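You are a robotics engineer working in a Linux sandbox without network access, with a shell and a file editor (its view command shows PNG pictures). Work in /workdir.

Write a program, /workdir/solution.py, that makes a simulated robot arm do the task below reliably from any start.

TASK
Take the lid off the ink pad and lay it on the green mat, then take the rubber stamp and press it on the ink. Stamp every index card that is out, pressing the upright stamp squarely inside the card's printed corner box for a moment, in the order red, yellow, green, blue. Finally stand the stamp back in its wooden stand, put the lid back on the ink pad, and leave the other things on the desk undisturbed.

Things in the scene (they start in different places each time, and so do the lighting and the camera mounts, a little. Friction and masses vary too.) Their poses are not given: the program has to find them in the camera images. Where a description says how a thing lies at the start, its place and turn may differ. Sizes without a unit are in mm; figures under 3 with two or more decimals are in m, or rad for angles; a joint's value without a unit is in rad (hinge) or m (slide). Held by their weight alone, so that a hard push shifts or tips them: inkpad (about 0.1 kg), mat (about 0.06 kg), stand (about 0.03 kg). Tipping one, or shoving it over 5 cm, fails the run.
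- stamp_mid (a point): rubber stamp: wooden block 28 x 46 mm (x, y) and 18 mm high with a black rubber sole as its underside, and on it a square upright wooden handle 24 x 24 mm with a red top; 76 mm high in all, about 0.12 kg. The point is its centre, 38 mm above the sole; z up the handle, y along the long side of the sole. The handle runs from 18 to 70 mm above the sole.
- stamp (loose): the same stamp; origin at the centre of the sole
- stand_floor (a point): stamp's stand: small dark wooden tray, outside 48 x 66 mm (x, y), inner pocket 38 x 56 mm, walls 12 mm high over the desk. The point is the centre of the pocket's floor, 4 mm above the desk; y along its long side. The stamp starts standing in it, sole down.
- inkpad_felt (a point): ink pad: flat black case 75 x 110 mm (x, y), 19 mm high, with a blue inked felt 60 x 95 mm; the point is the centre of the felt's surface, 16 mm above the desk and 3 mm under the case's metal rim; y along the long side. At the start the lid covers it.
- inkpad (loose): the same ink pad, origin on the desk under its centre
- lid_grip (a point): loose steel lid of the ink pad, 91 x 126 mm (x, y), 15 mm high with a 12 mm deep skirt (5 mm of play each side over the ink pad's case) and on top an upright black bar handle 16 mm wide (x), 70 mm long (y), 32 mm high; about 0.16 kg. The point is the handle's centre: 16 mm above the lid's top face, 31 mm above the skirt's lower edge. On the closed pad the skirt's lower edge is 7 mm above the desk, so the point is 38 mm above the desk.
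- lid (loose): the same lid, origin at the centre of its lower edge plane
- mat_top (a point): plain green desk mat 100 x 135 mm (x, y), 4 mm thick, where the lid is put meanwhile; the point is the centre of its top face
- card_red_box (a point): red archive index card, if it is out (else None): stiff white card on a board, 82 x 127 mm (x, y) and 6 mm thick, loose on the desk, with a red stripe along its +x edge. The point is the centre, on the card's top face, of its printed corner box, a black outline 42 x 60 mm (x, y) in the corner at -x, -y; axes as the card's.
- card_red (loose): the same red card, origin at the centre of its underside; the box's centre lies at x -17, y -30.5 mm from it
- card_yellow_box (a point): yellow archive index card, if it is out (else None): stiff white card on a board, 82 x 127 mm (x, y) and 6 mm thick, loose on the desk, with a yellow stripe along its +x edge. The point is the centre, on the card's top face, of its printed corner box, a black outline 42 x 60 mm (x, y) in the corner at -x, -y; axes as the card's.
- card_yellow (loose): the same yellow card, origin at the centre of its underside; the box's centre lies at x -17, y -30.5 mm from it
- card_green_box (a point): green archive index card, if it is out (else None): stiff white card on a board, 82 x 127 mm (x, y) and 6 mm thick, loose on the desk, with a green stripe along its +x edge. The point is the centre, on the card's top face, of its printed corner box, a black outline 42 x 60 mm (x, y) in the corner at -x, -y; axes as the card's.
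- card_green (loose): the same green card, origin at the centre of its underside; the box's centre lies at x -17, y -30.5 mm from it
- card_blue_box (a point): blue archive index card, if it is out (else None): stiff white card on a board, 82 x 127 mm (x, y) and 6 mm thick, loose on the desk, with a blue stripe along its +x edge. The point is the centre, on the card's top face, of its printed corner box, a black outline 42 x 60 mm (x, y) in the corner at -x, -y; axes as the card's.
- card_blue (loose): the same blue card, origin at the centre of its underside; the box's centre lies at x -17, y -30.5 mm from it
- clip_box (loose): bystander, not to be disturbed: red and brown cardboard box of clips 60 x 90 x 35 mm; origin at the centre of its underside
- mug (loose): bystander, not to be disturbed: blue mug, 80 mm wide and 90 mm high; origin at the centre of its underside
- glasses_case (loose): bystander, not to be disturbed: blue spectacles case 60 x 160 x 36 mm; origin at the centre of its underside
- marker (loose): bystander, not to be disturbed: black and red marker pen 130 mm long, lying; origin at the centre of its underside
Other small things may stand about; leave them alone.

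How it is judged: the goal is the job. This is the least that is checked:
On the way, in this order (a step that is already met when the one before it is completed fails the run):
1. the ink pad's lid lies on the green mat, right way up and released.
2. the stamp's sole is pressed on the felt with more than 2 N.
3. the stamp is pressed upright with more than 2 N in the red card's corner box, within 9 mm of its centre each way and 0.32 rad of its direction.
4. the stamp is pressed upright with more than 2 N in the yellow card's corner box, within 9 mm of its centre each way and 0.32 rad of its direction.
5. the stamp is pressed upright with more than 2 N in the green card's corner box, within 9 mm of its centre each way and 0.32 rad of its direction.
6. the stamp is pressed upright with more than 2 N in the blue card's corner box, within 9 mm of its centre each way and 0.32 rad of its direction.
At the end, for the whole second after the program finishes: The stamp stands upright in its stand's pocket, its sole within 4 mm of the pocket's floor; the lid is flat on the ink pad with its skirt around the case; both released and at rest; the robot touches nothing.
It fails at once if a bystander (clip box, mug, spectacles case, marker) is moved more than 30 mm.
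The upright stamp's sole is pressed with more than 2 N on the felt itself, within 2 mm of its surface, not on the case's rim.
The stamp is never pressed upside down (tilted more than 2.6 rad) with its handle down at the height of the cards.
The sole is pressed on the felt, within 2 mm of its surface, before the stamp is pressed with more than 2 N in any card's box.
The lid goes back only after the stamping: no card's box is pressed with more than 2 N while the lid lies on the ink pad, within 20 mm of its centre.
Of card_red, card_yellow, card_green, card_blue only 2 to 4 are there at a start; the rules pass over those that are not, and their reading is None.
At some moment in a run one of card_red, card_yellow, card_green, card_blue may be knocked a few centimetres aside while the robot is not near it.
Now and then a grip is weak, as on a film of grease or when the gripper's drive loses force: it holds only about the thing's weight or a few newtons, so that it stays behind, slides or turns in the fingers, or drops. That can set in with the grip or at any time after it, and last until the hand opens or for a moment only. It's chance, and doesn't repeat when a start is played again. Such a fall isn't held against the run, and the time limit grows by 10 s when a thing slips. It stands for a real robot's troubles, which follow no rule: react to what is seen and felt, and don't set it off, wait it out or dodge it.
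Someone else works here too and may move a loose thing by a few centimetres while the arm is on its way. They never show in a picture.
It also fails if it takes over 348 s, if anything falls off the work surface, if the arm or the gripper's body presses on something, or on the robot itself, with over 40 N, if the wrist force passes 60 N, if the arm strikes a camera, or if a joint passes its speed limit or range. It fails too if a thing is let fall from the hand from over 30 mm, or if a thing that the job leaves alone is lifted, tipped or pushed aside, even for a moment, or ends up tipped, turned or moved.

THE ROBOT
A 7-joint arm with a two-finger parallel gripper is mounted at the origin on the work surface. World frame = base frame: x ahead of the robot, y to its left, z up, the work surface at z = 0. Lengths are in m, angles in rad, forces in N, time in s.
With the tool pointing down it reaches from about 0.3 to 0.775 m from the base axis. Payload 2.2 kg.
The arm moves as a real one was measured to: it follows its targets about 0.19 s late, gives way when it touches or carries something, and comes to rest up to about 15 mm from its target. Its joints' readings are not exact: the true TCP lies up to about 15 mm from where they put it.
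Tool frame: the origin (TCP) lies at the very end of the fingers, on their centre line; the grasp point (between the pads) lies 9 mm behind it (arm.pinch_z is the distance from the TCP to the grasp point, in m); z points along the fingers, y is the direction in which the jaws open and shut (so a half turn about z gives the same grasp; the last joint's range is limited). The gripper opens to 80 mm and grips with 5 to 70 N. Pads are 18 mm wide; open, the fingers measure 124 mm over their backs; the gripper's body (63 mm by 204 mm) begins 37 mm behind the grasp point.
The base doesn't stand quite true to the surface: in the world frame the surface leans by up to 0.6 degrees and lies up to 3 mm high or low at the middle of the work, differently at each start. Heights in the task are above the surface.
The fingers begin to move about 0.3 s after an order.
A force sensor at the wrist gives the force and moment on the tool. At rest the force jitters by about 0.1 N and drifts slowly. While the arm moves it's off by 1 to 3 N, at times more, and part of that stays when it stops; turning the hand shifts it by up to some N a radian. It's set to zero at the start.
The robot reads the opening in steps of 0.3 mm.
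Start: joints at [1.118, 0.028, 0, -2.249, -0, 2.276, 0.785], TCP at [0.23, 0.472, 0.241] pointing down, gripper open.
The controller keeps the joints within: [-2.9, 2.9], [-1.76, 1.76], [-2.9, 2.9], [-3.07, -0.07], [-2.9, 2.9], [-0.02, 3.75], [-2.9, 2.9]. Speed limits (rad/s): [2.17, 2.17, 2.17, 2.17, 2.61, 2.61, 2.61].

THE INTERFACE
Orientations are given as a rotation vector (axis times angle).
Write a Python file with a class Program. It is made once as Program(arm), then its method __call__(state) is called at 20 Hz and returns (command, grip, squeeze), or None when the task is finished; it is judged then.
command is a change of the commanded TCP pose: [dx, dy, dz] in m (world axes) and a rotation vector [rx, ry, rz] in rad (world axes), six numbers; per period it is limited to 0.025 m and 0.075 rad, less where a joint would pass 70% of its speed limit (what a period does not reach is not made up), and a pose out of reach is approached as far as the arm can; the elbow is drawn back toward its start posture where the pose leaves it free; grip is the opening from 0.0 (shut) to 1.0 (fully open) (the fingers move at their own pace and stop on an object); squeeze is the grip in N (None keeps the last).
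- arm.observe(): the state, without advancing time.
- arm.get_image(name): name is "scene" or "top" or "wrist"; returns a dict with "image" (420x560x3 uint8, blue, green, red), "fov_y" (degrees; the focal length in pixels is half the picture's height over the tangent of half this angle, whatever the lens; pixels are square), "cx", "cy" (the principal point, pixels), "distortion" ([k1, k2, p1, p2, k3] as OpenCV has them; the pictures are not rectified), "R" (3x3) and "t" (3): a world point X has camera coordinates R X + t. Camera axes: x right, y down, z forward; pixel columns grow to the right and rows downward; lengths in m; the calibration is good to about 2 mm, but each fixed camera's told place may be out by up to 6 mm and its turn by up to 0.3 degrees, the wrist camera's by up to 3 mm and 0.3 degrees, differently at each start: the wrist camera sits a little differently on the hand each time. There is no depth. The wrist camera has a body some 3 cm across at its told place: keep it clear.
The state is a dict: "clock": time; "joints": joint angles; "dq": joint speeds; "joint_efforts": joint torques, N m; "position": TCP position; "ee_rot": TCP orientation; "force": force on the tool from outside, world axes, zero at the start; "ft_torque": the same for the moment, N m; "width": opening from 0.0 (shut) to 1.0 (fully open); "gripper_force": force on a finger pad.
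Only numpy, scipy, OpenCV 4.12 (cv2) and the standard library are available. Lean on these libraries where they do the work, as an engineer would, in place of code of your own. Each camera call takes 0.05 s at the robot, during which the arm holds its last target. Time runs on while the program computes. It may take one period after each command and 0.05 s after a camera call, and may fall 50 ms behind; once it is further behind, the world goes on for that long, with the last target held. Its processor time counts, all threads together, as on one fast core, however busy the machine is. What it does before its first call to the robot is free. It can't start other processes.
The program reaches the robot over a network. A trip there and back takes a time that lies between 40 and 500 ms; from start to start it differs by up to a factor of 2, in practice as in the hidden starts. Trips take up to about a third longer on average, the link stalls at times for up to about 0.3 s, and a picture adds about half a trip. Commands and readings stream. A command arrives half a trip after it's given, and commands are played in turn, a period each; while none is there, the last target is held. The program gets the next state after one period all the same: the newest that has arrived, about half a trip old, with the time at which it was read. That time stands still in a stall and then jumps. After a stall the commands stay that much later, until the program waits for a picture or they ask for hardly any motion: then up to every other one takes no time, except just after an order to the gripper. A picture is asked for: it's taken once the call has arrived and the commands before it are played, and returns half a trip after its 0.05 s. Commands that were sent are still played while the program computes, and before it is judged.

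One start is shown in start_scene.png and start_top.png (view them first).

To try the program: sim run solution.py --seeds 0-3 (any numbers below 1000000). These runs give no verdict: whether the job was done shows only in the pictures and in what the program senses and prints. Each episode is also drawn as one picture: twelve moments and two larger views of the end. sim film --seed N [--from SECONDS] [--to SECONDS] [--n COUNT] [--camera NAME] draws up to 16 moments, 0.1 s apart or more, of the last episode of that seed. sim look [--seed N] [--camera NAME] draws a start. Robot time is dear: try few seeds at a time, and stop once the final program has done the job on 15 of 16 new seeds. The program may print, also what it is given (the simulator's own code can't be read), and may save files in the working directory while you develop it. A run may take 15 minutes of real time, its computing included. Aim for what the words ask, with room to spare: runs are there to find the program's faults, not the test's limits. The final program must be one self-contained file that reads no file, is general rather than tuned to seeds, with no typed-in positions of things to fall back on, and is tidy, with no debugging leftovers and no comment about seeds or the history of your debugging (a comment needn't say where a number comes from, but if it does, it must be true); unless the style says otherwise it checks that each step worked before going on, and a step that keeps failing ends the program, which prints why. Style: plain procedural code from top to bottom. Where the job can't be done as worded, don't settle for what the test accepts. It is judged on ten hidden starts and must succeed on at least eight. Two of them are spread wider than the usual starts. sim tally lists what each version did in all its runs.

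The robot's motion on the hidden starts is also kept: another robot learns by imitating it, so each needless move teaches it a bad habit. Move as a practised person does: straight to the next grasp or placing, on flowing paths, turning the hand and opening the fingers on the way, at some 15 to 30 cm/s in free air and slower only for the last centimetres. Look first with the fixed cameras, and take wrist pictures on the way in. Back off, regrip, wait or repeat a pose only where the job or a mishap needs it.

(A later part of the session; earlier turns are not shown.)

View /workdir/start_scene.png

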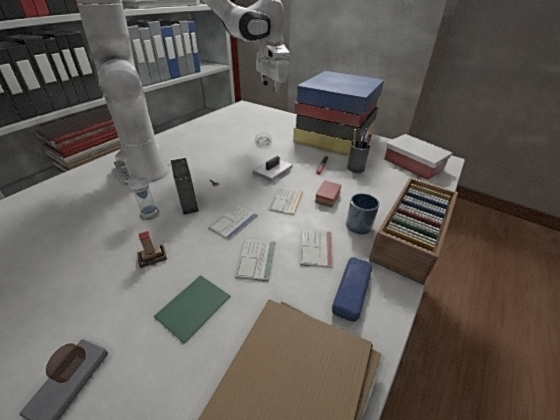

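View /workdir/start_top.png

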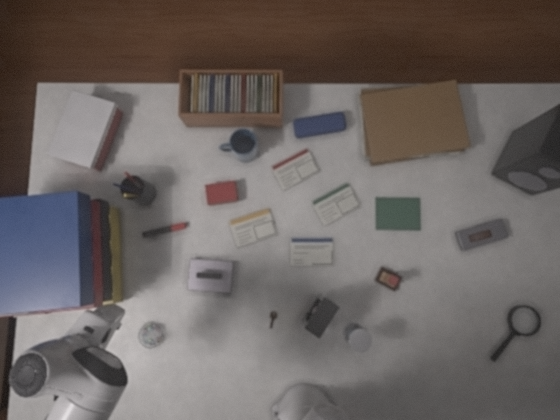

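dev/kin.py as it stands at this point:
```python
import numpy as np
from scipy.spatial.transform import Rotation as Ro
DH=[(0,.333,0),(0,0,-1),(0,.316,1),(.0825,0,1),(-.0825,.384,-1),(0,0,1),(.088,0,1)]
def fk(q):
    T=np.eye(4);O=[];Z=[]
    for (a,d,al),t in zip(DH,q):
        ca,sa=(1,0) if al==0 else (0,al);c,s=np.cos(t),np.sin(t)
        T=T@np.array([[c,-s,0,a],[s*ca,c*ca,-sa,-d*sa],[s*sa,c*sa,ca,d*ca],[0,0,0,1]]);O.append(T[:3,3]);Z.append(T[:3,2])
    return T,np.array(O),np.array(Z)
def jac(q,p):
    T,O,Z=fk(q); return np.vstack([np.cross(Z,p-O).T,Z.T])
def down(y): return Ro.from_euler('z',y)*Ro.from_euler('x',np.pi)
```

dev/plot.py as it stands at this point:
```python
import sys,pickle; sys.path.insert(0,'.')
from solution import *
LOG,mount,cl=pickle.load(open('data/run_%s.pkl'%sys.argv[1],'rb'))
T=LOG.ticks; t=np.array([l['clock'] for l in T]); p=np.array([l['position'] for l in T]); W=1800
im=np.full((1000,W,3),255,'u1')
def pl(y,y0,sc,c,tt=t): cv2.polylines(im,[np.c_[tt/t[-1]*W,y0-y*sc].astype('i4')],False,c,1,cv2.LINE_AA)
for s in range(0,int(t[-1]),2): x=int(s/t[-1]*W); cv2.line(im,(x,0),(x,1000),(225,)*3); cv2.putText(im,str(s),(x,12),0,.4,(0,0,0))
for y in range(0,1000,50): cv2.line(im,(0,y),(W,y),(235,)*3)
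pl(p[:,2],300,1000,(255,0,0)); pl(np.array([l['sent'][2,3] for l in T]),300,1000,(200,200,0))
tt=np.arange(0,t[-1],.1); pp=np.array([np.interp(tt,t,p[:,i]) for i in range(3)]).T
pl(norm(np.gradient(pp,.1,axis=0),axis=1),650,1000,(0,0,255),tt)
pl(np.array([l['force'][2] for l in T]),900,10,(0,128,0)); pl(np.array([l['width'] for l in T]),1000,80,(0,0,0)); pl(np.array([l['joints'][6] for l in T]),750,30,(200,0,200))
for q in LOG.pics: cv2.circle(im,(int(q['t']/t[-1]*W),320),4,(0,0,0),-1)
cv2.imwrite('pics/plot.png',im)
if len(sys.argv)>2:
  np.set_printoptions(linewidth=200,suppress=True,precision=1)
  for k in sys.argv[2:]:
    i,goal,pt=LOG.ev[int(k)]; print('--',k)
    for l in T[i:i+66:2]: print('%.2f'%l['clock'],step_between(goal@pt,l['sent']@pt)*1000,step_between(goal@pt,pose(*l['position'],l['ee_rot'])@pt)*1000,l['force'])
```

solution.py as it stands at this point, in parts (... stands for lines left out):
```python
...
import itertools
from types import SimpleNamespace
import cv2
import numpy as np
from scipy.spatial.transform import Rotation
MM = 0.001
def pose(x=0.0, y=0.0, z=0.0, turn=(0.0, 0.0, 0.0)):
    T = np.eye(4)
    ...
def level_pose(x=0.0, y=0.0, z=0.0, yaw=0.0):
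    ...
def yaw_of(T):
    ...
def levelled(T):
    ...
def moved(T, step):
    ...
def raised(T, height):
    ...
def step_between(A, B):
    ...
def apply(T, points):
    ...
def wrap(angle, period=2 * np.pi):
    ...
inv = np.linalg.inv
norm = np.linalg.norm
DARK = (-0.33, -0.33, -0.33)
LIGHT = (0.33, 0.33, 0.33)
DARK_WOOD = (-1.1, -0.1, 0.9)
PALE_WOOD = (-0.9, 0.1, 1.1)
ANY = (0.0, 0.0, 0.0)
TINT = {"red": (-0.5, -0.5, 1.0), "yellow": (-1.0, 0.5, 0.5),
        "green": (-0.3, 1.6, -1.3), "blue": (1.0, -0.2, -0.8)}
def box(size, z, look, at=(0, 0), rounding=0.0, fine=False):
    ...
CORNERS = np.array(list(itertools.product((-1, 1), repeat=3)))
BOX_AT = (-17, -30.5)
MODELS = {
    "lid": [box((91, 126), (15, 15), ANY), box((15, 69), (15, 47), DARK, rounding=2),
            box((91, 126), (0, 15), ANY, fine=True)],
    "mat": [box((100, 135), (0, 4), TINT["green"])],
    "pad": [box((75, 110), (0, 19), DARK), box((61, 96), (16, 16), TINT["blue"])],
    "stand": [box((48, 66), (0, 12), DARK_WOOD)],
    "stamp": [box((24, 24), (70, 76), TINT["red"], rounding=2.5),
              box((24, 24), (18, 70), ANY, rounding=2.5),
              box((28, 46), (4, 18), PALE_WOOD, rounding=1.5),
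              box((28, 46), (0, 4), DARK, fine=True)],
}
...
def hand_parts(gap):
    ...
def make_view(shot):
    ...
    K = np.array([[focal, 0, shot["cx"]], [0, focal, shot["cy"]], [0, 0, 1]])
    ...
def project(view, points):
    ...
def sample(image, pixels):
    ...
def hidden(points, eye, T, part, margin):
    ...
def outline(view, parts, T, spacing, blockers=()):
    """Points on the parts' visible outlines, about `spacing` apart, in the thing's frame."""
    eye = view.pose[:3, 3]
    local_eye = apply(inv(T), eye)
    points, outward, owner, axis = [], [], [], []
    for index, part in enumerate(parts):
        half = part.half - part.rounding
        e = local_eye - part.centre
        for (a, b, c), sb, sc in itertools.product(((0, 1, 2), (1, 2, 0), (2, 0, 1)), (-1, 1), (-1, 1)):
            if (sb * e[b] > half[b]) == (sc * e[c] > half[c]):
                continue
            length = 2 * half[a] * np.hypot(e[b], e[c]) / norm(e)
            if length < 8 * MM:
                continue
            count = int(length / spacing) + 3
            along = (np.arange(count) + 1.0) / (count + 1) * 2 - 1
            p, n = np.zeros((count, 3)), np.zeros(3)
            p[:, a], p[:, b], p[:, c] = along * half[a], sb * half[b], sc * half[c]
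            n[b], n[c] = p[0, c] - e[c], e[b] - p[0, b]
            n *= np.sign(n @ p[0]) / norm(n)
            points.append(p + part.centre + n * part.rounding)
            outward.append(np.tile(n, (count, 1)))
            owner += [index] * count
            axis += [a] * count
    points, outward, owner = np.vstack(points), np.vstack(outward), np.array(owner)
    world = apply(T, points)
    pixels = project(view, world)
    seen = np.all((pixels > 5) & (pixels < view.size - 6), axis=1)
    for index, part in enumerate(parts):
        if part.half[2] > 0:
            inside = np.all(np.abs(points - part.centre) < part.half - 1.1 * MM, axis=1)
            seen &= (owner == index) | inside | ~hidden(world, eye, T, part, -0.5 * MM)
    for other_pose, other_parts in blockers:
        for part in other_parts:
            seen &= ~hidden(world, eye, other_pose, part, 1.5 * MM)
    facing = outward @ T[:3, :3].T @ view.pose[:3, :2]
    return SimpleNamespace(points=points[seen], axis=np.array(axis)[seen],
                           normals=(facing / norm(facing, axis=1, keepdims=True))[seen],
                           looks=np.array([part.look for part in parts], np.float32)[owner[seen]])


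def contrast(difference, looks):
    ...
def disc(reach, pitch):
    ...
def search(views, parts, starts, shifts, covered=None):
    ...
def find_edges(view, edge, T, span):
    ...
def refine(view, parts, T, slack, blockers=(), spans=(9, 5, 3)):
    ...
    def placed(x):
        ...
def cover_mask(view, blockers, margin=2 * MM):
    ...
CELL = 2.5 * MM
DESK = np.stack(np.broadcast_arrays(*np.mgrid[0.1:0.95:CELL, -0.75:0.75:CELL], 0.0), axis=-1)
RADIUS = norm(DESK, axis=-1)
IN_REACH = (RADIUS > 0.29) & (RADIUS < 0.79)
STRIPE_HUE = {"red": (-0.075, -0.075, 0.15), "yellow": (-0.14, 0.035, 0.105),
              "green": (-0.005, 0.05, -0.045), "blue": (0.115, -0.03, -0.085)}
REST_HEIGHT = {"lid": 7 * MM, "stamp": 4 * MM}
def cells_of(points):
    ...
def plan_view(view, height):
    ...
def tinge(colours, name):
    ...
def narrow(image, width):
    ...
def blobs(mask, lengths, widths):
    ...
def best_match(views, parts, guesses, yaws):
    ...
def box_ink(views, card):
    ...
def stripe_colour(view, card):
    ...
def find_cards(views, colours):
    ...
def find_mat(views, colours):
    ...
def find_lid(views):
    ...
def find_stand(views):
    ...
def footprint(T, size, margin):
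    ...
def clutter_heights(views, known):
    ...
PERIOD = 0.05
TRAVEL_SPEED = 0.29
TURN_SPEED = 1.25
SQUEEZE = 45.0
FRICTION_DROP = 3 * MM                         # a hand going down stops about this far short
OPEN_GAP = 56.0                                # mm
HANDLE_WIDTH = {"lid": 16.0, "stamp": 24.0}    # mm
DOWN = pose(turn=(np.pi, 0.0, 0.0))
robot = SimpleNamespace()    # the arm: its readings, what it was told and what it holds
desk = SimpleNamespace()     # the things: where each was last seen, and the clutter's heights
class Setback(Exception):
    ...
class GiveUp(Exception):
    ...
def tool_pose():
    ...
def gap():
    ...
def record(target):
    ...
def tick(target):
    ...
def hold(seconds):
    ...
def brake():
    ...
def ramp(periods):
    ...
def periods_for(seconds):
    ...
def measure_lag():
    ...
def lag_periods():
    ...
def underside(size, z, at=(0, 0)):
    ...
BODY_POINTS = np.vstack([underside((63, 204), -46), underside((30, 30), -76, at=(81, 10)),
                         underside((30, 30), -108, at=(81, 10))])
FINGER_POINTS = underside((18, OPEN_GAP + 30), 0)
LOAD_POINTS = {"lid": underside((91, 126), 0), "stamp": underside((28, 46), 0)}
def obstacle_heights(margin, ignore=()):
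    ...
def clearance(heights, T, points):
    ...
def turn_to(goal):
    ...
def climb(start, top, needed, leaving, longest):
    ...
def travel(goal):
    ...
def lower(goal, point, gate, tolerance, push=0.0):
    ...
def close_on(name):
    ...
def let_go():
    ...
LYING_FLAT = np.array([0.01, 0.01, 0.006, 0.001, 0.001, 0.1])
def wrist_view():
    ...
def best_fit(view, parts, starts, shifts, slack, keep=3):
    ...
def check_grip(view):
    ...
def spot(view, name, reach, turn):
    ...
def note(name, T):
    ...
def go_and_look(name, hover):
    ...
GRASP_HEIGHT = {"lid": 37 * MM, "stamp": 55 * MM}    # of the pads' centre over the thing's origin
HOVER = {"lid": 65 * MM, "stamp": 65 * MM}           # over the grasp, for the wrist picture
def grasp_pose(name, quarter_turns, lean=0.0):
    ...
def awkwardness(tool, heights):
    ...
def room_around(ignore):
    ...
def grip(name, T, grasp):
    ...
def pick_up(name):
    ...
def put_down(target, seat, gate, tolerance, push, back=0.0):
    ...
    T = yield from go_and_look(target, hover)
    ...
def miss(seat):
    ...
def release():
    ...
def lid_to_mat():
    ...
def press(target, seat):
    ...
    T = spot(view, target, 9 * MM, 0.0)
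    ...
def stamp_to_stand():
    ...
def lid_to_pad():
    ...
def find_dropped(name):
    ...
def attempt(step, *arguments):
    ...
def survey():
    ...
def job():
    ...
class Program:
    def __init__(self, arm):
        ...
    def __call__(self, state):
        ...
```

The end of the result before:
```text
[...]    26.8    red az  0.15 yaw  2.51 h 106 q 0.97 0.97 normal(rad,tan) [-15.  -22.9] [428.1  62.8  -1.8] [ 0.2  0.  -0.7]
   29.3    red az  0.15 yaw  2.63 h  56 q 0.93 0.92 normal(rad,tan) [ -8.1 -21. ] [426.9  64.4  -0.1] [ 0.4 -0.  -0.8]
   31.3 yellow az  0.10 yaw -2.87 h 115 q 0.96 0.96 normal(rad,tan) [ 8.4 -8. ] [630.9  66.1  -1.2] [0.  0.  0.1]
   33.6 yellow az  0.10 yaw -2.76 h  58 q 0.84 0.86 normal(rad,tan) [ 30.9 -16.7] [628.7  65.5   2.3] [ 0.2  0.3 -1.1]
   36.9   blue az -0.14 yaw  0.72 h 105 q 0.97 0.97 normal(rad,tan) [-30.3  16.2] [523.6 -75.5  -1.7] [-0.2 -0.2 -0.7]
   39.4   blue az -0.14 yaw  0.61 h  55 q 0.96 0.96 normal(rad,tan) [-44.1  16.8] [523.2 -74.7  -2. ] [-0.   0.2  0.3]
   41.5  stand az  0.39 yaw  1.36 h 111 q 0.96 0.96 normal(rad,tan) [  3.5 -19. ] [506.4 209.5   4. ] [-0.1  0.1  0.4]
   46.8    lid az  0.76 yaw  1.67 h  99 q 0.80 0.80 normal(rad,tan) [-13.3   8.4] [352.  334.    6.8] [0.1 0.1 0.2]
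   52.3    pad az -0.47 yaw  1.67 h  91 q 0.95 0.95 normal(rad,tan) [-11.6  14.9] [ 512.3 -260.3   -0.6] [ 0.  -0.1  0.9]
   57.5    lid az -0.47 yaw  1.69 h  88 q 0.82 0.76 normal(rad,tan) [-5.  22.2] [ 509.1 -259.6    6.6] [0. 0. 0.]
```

```bash
cd /workdir; sed -i 's/T\[i:i+66:2\]/T[i:i+50:2]/' dev/plot.py; python3 dev/plot.py 4947 8; python3 dev/plot.py 7151 7;  python3 dev/plot.py 4132 7
cat > dev/cal.py <<'E'
import sys,pickle; sys.path.insert(0,'.')
from solution import *
import collections
acc=collections.defaultdict(list)
for key in '4947 7151 4132 2854'.split():
  LOG,mount,cl=pickle.load(open('data/run_%s.pkl'%key,'rb'))
  for p in LOG.pics[3:]:
    v=make_view(p['shot'])
    for n,T,q,bl,*_ in p['fits']:
        if n not in list(TINT)+['pad','stand'] or q<.8: continue
        az=np.arctan2(T[1,3],T[0,3]); nn=level_pose(yaw=az)[:3,:3]@(-.005,.02,0)
        T=moved(T,np.r_[0,0,0,-nn[1],nn[0],0]); T,q=refine(v,MODELS[n],T,np.array([.01,.01,.01,.001,.001,.1]),bl,(4,3,3))
        e=outline(v,MODELS[n],T,.004,bl); px,o,s=find_edges(v,e,T,3); sc=(apply(inv(v.pose)@T,e.points)[:,2])/v.focal*1000
        for i,pt in enumerate(MODELS[n]):
            d=(e.points-pt.centre)
            for a,sg in ((0,1),(0,-1),(1,1),(1,-1)):
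                m=(e.owner==i)&(e.axis==1-a)&(d[:,a]*sg>0)&(s>.05)
                if m.sum()>3: acc[('card' if n in TINT else n,i,'xy'[a],sg)].append(np.median((o*sc)[m]))
for k in sorted(acc): print(k,len(acc[k]),'%.2f %.2f'%(np.median(acc[k]),np.std(acc[k])))
E
python3 dev/cal.py
```

```text
-- 8
48.96 [ -7.3 -41.5  52.   -2.6  -0.3   4.9] [-31.9 -33.9  56.1  -7.1 -21.8 190.3] [ 0.4 -1.  -1.1]
49.58 [ -6.7 -35.8  47.   -2.3  -0.1  -1.8] [ -6.9 -47.9  52.1  -7.6 -21.1  29.4] [-0.6  0.3 -1.2]
49.68 [ -5.4 -27.   39.5  -1.8   0.1  -7.1] [ -6.9 -47.8  52.2  -7.6 -21.1  28.8] [-0.4  0.2 -1.3]
49.77 [ -3.7 -16.6  33.7  -1.2   0.2 -11.3] [ -6.9 -47.8  52.2  -7.5 -21.1  28.6] [-0.5 -0.2 -1.3]
49.89 [ -2.1  -6.7  29.4  -0.7   0.4 -14.3] [ -7.2 -46.6  51.9  -6.8 -20.8  23.8] [-0.1 -0.1 -1. ]
49.98 [ -0.5   0.5  26.   -0.2   0.2 -16.5] [ -7.7 -44.2  50.8  -6.  -19.8  20.4] [-0.4 -0.1 -1. ]
50.08 [  0.8   4.4  23.4  -0.    0.2 -17.8] [ -8.1 -39.5  47.8  -4.8 -17.6  15.3] [ 0.2 -0.3 -0.8]
50.18 [  1.7   5.   21.4   0.    0.1 -17.9] [ -8.2 -31.7  42.9  -2.9 -14.9  10.2] [-0.5 -0.1 -1.3]
50.28 [  2.5   5.1  19.9   0.    0.  -17.5] [ -7.4 -21.9  37.2   0.4 -13.    5.6] [-0.  -0.  -1.6]
50.38 [  3.    5.1  18.8   0.    0.  -16.9] [ -5.9 -13.   32.2   3.8 -12.4   2. ] [ 0.1  0.4 -1.6]
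50.49 [  3.1   5.1  17.9   0.    0.  -16. ] [ -3.5  -4.1  26.8   7.3 -12.7  -1.5] [-0.7  0.7 -1.8]
50.58 [  3.    4.9  17.2   0.    0.  -15. ] [ -1.9  -0.4  23.8   8.4 -12.9  -3.2] [-0.2  0.5 -1.4]
50.69 [  2.6   4.3  14.4   0.    0.  -14. ] [ -0.1   1.5  20.7   8.1 -13.1  -4.6] [-0.1  0.5 -1.5]
50.73 [  2.4   4.   11.4   0.    0.  -13.5] [  0.4   1.8  19.9   7.8 -13.1  -4.9] [-0.4  0.2 -1.1]
50.84 [  2.2   3.6   8.4   0.    0.  -12.9] [  1.2   2.3  18.5   7.5 -13.   -5.2] [-0.6  0.3 -1.4]
50.99 [  1.9   2.9   5.4   0.    0.  -11.8] [  1.3   2.8  17.4   8.5 -11.6  -5.4] [-0.1  0.4 -1.1]
51.08 [  1.7   2.4   2.4   0.    0.  -10.8] [  1.1   2.7  16.6   8.6 -10.1  -5.2] [-0.5  0.  -1.3]
51.16 [  1.7   2.2  -0.6   0.    0.  -10.1] [ 0.8  2.3 15.6  8.1 -8.5 -4.8] [-0.5  0.1 -1.2]
51.29 [ 2.   2.3 -3.6  0.   0.  -9.7] [-0.2  1.3 12.6  6.  -4.3 -4.3] [-0.4  0.6 -0.7]
51.39 [ 2.   2.3 -6.6  0.   0.  -9.7] [-1.2  0.3  9.7  3.7 -0.3 -3.5] [-0.2  0.3 -1.2]
51.47 [ 2.   2.3 -7.3  0.   0.  -9.7] [-2.  -0.5  7.4  2.   2.8 -2.9] [-0.2  0.4 -1.2]
51.57 [ 2.   2.3 -8.   0.   0.  -9.7] [-2.8 -1.5  4.5 -0.2  6.6 -2. ] [-0.3  0.5 -1.4]
51.67 [ 2.   2.3 -8.7  0.   0.  -9.7] [-3.4 -2.3  1.5 -2.2 10.1 -1.4] [-0.4  0.1 -1.3]
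51.75 [ 2.   2.3 -9.1  0.   0.  -9.7] [-3.5 -2.5 -0.4 -3.2 11.9 -1. ] [-1.3 -0.8  1.8]
51.87 [ 2.   2.3 -9.1  0.   0.  -9.7] [-2.1 -1.7 -0.3 -1.3  9.4 -0.8] [-0.3 -0.1  0.5]
-- 7
39.73 [-16.    3.   51.8   0.2   0.1 -97.1] [  -6.   -51.5   52.7    6.6  -12.5 -179.8] [ 0.1  0.8 -1.5]
40.44 [-12.3   3.1  46.8   0.2   0.1 -76.5] [ -18.8    1.2   51.9   10.5  -11.3 -104. ] [-0.2  0.3 -1.6]
40.52 [ -7.    2.6  38.8   0.1   0.  -45.6] [ -18.7    1.2   51.9   10.5  -11.3 -104. ] [ 0.2  0.2 -1.8]
40.65 [ -1.9   2.   32.3   0.    0.  -16.2] [ -18.7    1.2   51.9   10.4  -11.1 -104. ] [-0.3  0.2 -1.5]
40.72 [ 1.3  1.7 27.3  0.   0.   2.2] [ -18.5    1.3   51.6   10.   -10.1 -103.4] [ 0.   0.3 -1.5]
40.82 [ 2.1  1.7 23.5  0.  -0.   5.7] [-17.1   1.3  49.6   8.1  -9.4 -92.5] [-0.1  0.3 -0.9]
40.95 [ 2.3  1.8 20.6  0.  -0.   5.3] [-12.8   0.8  42.9   4.8  -9.7 -62.8] [-0.1 -0.5 -0.8]
41.02 [ 2.4  1.8 18.3  0.  -0.   5.6] [-10.1   0.5  38.4   3.7  -9.7 -46.6] [ 0.   0.7 -1.3]
41.13 [ 2.5  1.9 16.6 -0.   0.   5.9] [ -5.2  -0.1  30.6   3.7  -9.3 -26. ] [ 0.9  0.1 -1.4]
41.24 [ 2.5  2.1 15.3 -0.  -0.   7. ] [ -2.5  -0.4  24.4   4.1  -8.  -17.3] [ 0.5 -0.  -2. ]
41.34 [ 2.5  2.1 14.3 -0.  -0.   8.8] [ -1.6  -0.4  20.2   4.2  -5.7 -13.4] [ 0.6  0.1 -1.5]
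41.45 [ 2.7  2.1 11.3  0.  -0.  10.5] [ -1.2  -0.2  17.5   4.4  -4.  -10.8] [-0.  -0.1 -1.1]
41.46 [ 2.8  2.1  8.3  0.  -0.  11.3] [ -1.2  -0.2  17.3   4.4  -3.9 -10.6] [ 0.  -0.  -0.9]
41.64 [ 2.9  2.2  5.3 -0.  -0.  12.1] [-0.7 -0.3 15.2  4.2 -3.1 -7.3] [ 0.1  0.3 -1.7]
41.75 [ 3.   2.3  2.3 -0.  -0.  12.6] [-0.5 -0.5 14.4  4.  -3.1 -5.7] [ 0.1  0.1 -1.2]
41.81 [ 3.   2.5 -0.7  0.  -0.  13.1] [-0.5 -0.7 14.   3.8 -3.  -4.8] [-0.   0.2 -1.1]
41.92 [ 3.1  2.8 -3.7  0.  -0.  13. ] [-0.6 -1.1 12.2  2.9 -1.9 -2.4] [ 0.2  0.2 -1. ]
42.04 [ 3.1  2.8 -6.7  0.  -0.  13. ] [-1.  -1.8  9.2  1.   0.5 -0.1] [ 0.2  0.5 -1.3]
42.14 [ 3.1  2.8 -7.4  0.  -0.  13. ] [-1.4 -2.1  6.1 -0.7  3.   1.9] [-0.1  0.1 -1.2]
42.23 [ 3.1  2.8 -8.1  0.  -0.  13. ] [-1.8 -2.3  3.2 -2.2  5.4  3.7] [ 0.2 -0.1 -1.3]
42.34 [ 3.1  2.8 -8.8  0.  -0.  13. ] [-2.2 -2.3 -0.1 -3.8  8.1  5.4] [ 0.5  0.1 -1.3]
42.44 [ 3.1  2.8 -9.5  0.  -0.  13. ] [-2.5 -2.3 -3.  -5.2 10.4  6.8] [-0.   0.1 -1.5]
42.95 [ 3.1  2.8 -9.5  0.  -0.  13. ] [-1.  -1.6 -4.3 -6.8  7.8  9.9] [-0.4 -0.   0.8]
43.05 [ 3.1  2.8 -9.5  0.  -0.  13. ] [-1.  -1.6 -4.3 -7.   7.6 10. ] [-0.5 -0.3  0.8]
43.15 [ 3.1  2.8 -9.5  0.  -0.  13. ] [-1.  -1.6 -4.3 -7.   7.6 10.1] [-0.6 -0.1  0.9]
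-- 7
40.48 [  0.1  -9.  106.7  -0.2   0.1  20.4] [ -1.9  -6.4 134.8   4.1   6.4   3.7] [ 0.1  0.3 -1.2]
41.03 [  0.8  -7.9 101.7  -0.1   0.1  20.6] [ -2.4  -5.8 104.    6.6  12.5   4.5] [-0.4  0.2 -0.9]
41.10 [ 1.3 -5.5 92.7 -0.1  0.  17.1] [ -2.4  -5.8 104.    6.6  12.4   4.6] [-0.2  0.  -1.1]
41.23 [ 1.6 -3.3 82.7 -0.   0.  13.3] [ -2.4  -5.8 104.    6.5  12.4   4.7] [-0.3  0.2 -1.1]
41.30 [ 1.9 -2.6 72.7  0.  -0.  12.1] [ -2.4  -5.8 104.    6.6  12.4   5.7] [-0.4  0.  -1. ]
41.43 [ 2.1 -2.6 62.7 -0.  -0.  12.4] [ -2.   -5.4 103.7   6.7  11.4   7. ] [-0.4 -0.3 -1.1]
41.52 [ 2.1 -2.4 52.7  0.  -0.  11.5] [ -1.1  -4.5 100.7   6.8   9.1   8.2] [-0.6  0.3 -0.5]
41.63 [ 2.  -2.2 43.1  0.  -0.   9.2] [-0.5 -2.9 92.1  7.8  7.5 10. ] [-0.5  0.1 -0.8]
41.73 [ 2.  -2.2 35.6  0.  -0.   6.6] [-0.6 -1.6 81.2  8.9  7.8 11.2] [-0.3 -0.4 -1.7]
41.83 [ 2.3 -2.2 29.8 -0.  -0.   4.5] [-0.8 -1.1 69.7  9.5  8.7 11.5] [-0.4 -0.6 -1.3]
41.92 [ 2.5 -2.  25.4  0.   0.   2.9] [-1.  -1.  60.5  9.6  9.3 11.4] [ 0.  -0.1 -0.9]
42.03 [ 2.8 -1.8 22.   0.  -0.   1.4] [-1.2 -1.  48.8  9.6 10.  11.3] [-0.1  0.3 -1.5]
42.13 [ 3.1 -1.7 19.   0.   0.  -0.3] [-1.5 -1.  40.7  9.6 10.6 11.2] [ 0.4  0.3 -1. ]
42.23 [ 3.4 -1.5 16.  -0.   0.  -2.1] [-1.7 -0.9 34.8  9.6 10.9 11.1] [-0.1 -0.3 -1.9]
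42.30 [ 3.8 -1.4 13.   0.   0.  -3.9] [-1.9 -0.8 30.7  9.6 11.2 11. ] [-0.1  0.1 -1.3]
42.42 [ 4.2 -1.3 10.   0.   0.  -5.7] [-2.2 -0.7 25.5  9.7 11.6 11. ] [ 0.1  0.4 -1.5]
42.50 [ 4.6 -1.3  7.   0.   0.  -7.4] [-2.4 -0.6 23.1  9.8 11.7 11.1] [-0.3 -0.  -1.3]
42.61 [ 5.  -1.3  4.   0.   0.  -9.2] [-2.5 -0.4 20.1  9.9 11.8 11.1] [-0.2 -0.  -1.1]
42.70 [  5.5  -1.3   1.    0.    0.  -10.7] [-2.6 -0.2 17.7 10.1 11.9 10.3] [-0.3 -0.  -0.8]
42.83 [  5.9  -1.4  -2.    0.    0.  -11.6] [-2.8  0.1 14.  10.3 12.1  8.4] [-0.2 -0.1 -1.3]
42.90 [  6.2  -1.4  -5.    0.    0.  -12. ] [-2.9  0.3 12.  10.5 12.2  7.4] [-0.   0.1 -1.2]
43.02 [  6.2  -1.4  -5.6   0.    0.  -12. ] [-3.1  0.6  8.2 10.8 12.5  5.3] [-1.1  1.   5.2]
43.57 [  6.2  -1.4   1.6   0.    0.  -12. ] [-0.2 -0.4  8.   8.8  8.2  0.1] [-1.2  0.5  5.8]
43.67 [  6.2  -1.4  15.1   0.    0.  -12. ] [-0.1 -0.5  8.   8.8  8.1  0.1] [-1.5  0.3  5.8]
43.77 [  6.2  -1.4  33.2   0.    0.  -12. ] [-0.1 -0.5  8.   8.7  8.   0. ] [-1.5  0.4  5.5]
Traceback (most recent call last):
  File "/workdir/dev/cal.py", line 17, in <module>
    m=(e.owner==i)&(e.axis==1-a)&(d[:,a]*sg>0)&(s>.05)
       ^^^^^^^
AttributeError: 'types.SimpleNamespace' object has no attribute 'owner'
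```

```bash
cd /workdir; sed -i 's/axis=np.array(axis)\[seen\],/axis=np.array(axis)[seen], owner=owner[seen],/' solution.py; python3 dev/cal.py
cat > dev/fr.py <<'E'
import sys,pickle; sys.path[:0]=['.','dev']
from solution import *
from kin import jac
np.set_printoptions(linewidth=200,suppress=True,precision=0)
for key in sys.argv[1:]:
  LOG,mount,cl=pickle.load(open('data/run_%s.pkl'%key,'rb')); T=LOG.ticks
  E=[];D=[]
  for i in range(30,len(T)):
    l=T[i]
    if abs(l['force'][2]+.7)>1.8 or l['clock']==T[i-1]['clock']: continue
    s=step_between(T[i-14]['sent'],T[i-5]['sent'])
    if norm(s[:3])>.02 or abs(s[5])>.05: continue
    J=jac(l['joints'],l['position'])
    e=step_between(pose(*l['position'],l['ee_rot']),T[i-9]['sent'])
    E.append(np.linalg.solve(J[:,[0,1,3,4,5,6]],e)); D.append(l['dq'][[0,1,3,4,5,6]])
  E=np.array(E)*1000;D=np.array(D)
  print(key,len(E),' | '.join('j%d %5.1f(%d) %5.1f(%d)'%(n,np.median(E[D[:,j]>.02,j]),(D[:,j]>.02).sum(),np.median(E[D[:,j]<-.02,j]),(D[:,j]<-.02).sum()) for j,n in enumerate((1,2,4,5,6,7))))
  print('    pct',np.percentile(E,3,axis=0),np.percentile(E,97,axis=0))
E
python3 dev/fr.py 4947 7151 3079 4132 2854 2>/dev/null
```

```text
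('card', 0, 'x', -1) 20 0.07 0.14
('card', 0, 'x', 1) 19 0.13 0.11
('card', 0, 'y', -1) 16 0.02 0.28
('card', 0, 'y', 1) 11 0.68 0.48
('card', 1, 'x', -1) 14 -0.10 0.45
('card', 1, 'x', 1) 16 -0.10 0.18
('card', 1, 'y', -1) 6 -0.05 0.16
('card', 1, 'y', 1) 18 -0.07 0.15
('card', 2, 'x', -1) 11 -0.24 0.21
('card', 2, 'x', 1) 14 -0.16 0.20
('card', 2, 'y', -1) 4 -0.18 0.11
('card', 2, 'y', 1) 18 -0.05 0.17
('pad', 0, 'x', -1) 10 -0.09 0.09
('pad', 0, 'x', 1) 9 -0.11 0.08
('pad', 0, 'y', -1) 6 -0.02 0.13
('pad', 0, 'y', 1) 6 -0.04 0.07
('pad', 1, 'x', -1) 10 0.28 0.14
('pad', 1, 'x', 1) 9 0.33 0.29
('pad', 1, 'y', -1) 6 0.33 0.26
('pad', 1, 'y', 1) 7 0.13 0.25
('stand', 0, 'x', -1) 5 0.05 0.25
('stand', 0, 'x', 1) 5 0.05 0.04
('stand', 0, 'y', -1) 2 -0.43 0.41
('stand', 0, 'y', 1) 6 -0.06 0.01
4947 357 j1   3.8(60)   1.5(81) | j2  18.1(237)   nan(0) | j4  19.1(129) -23.7(6) | j5  15.0(2)  -3.5(13) | j6  16.2(117)   nan(0) | j7   3.9(9)  -3.3(31)
    pct [ -4. -20. -22. -21. -32. -23.] [ 5. 27. 27. 27. 21. 30.]
7151 367 j1   4.9(81)   1.1(143) | j2  13.4(218)   nan(0) | j4  14.7(132) -14.2(8) | j5  16.6(29)   1.8(43) | j6  13.3(122) -27.2(1) | j7  -2.8(11) -10.0(56)
    pct [ -4. -15.   3. -23. -31. -31.] [ 7. 23. 24. 38. 19. 28.]
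3079 359 j1   3.7(34)   1.4(94) | j2  19.1(225) -26.8(2) | j4  19.3(134) -11.7(8) | j5  15.1(4)  11.3(110) | j6  16.9(160) -26.9(1) | j7   8.6(99) -38.3(14)
    pct [  -4.  -30.  -15.  -22.  -29. -173.] [ 43.  36.  38. 208.  26.  35.]
4132 358 j1   3.1(48)  -0.4(72) | j2  15.8(207)  -0.6(2) | j4  17.0(100) -23.6(5) | j5   9.1(21)  -1.8(21) | j6  14.4(141) -32.0(2) | j7   6.6(10)  -5.7(25)
    pct [ -3.  -6.  -7. -17. -32. -28.] [ 5. 28. 30. 28. 22. 19.]
2854 308 j1   3.5(104)  -0.5(103) | j2  14.2(163)   nan(0) | j4  13.5(104) -13.0(9) | j5   7.8(7)  -3.8(51) | j6  13.6(96)   nan(0) | j7  15.0(55) -42.3(8)
    pct [ -2.  -8. -15. -28.   4. -31.] [ 6. 26. 23. 32. 28. 32.]
```

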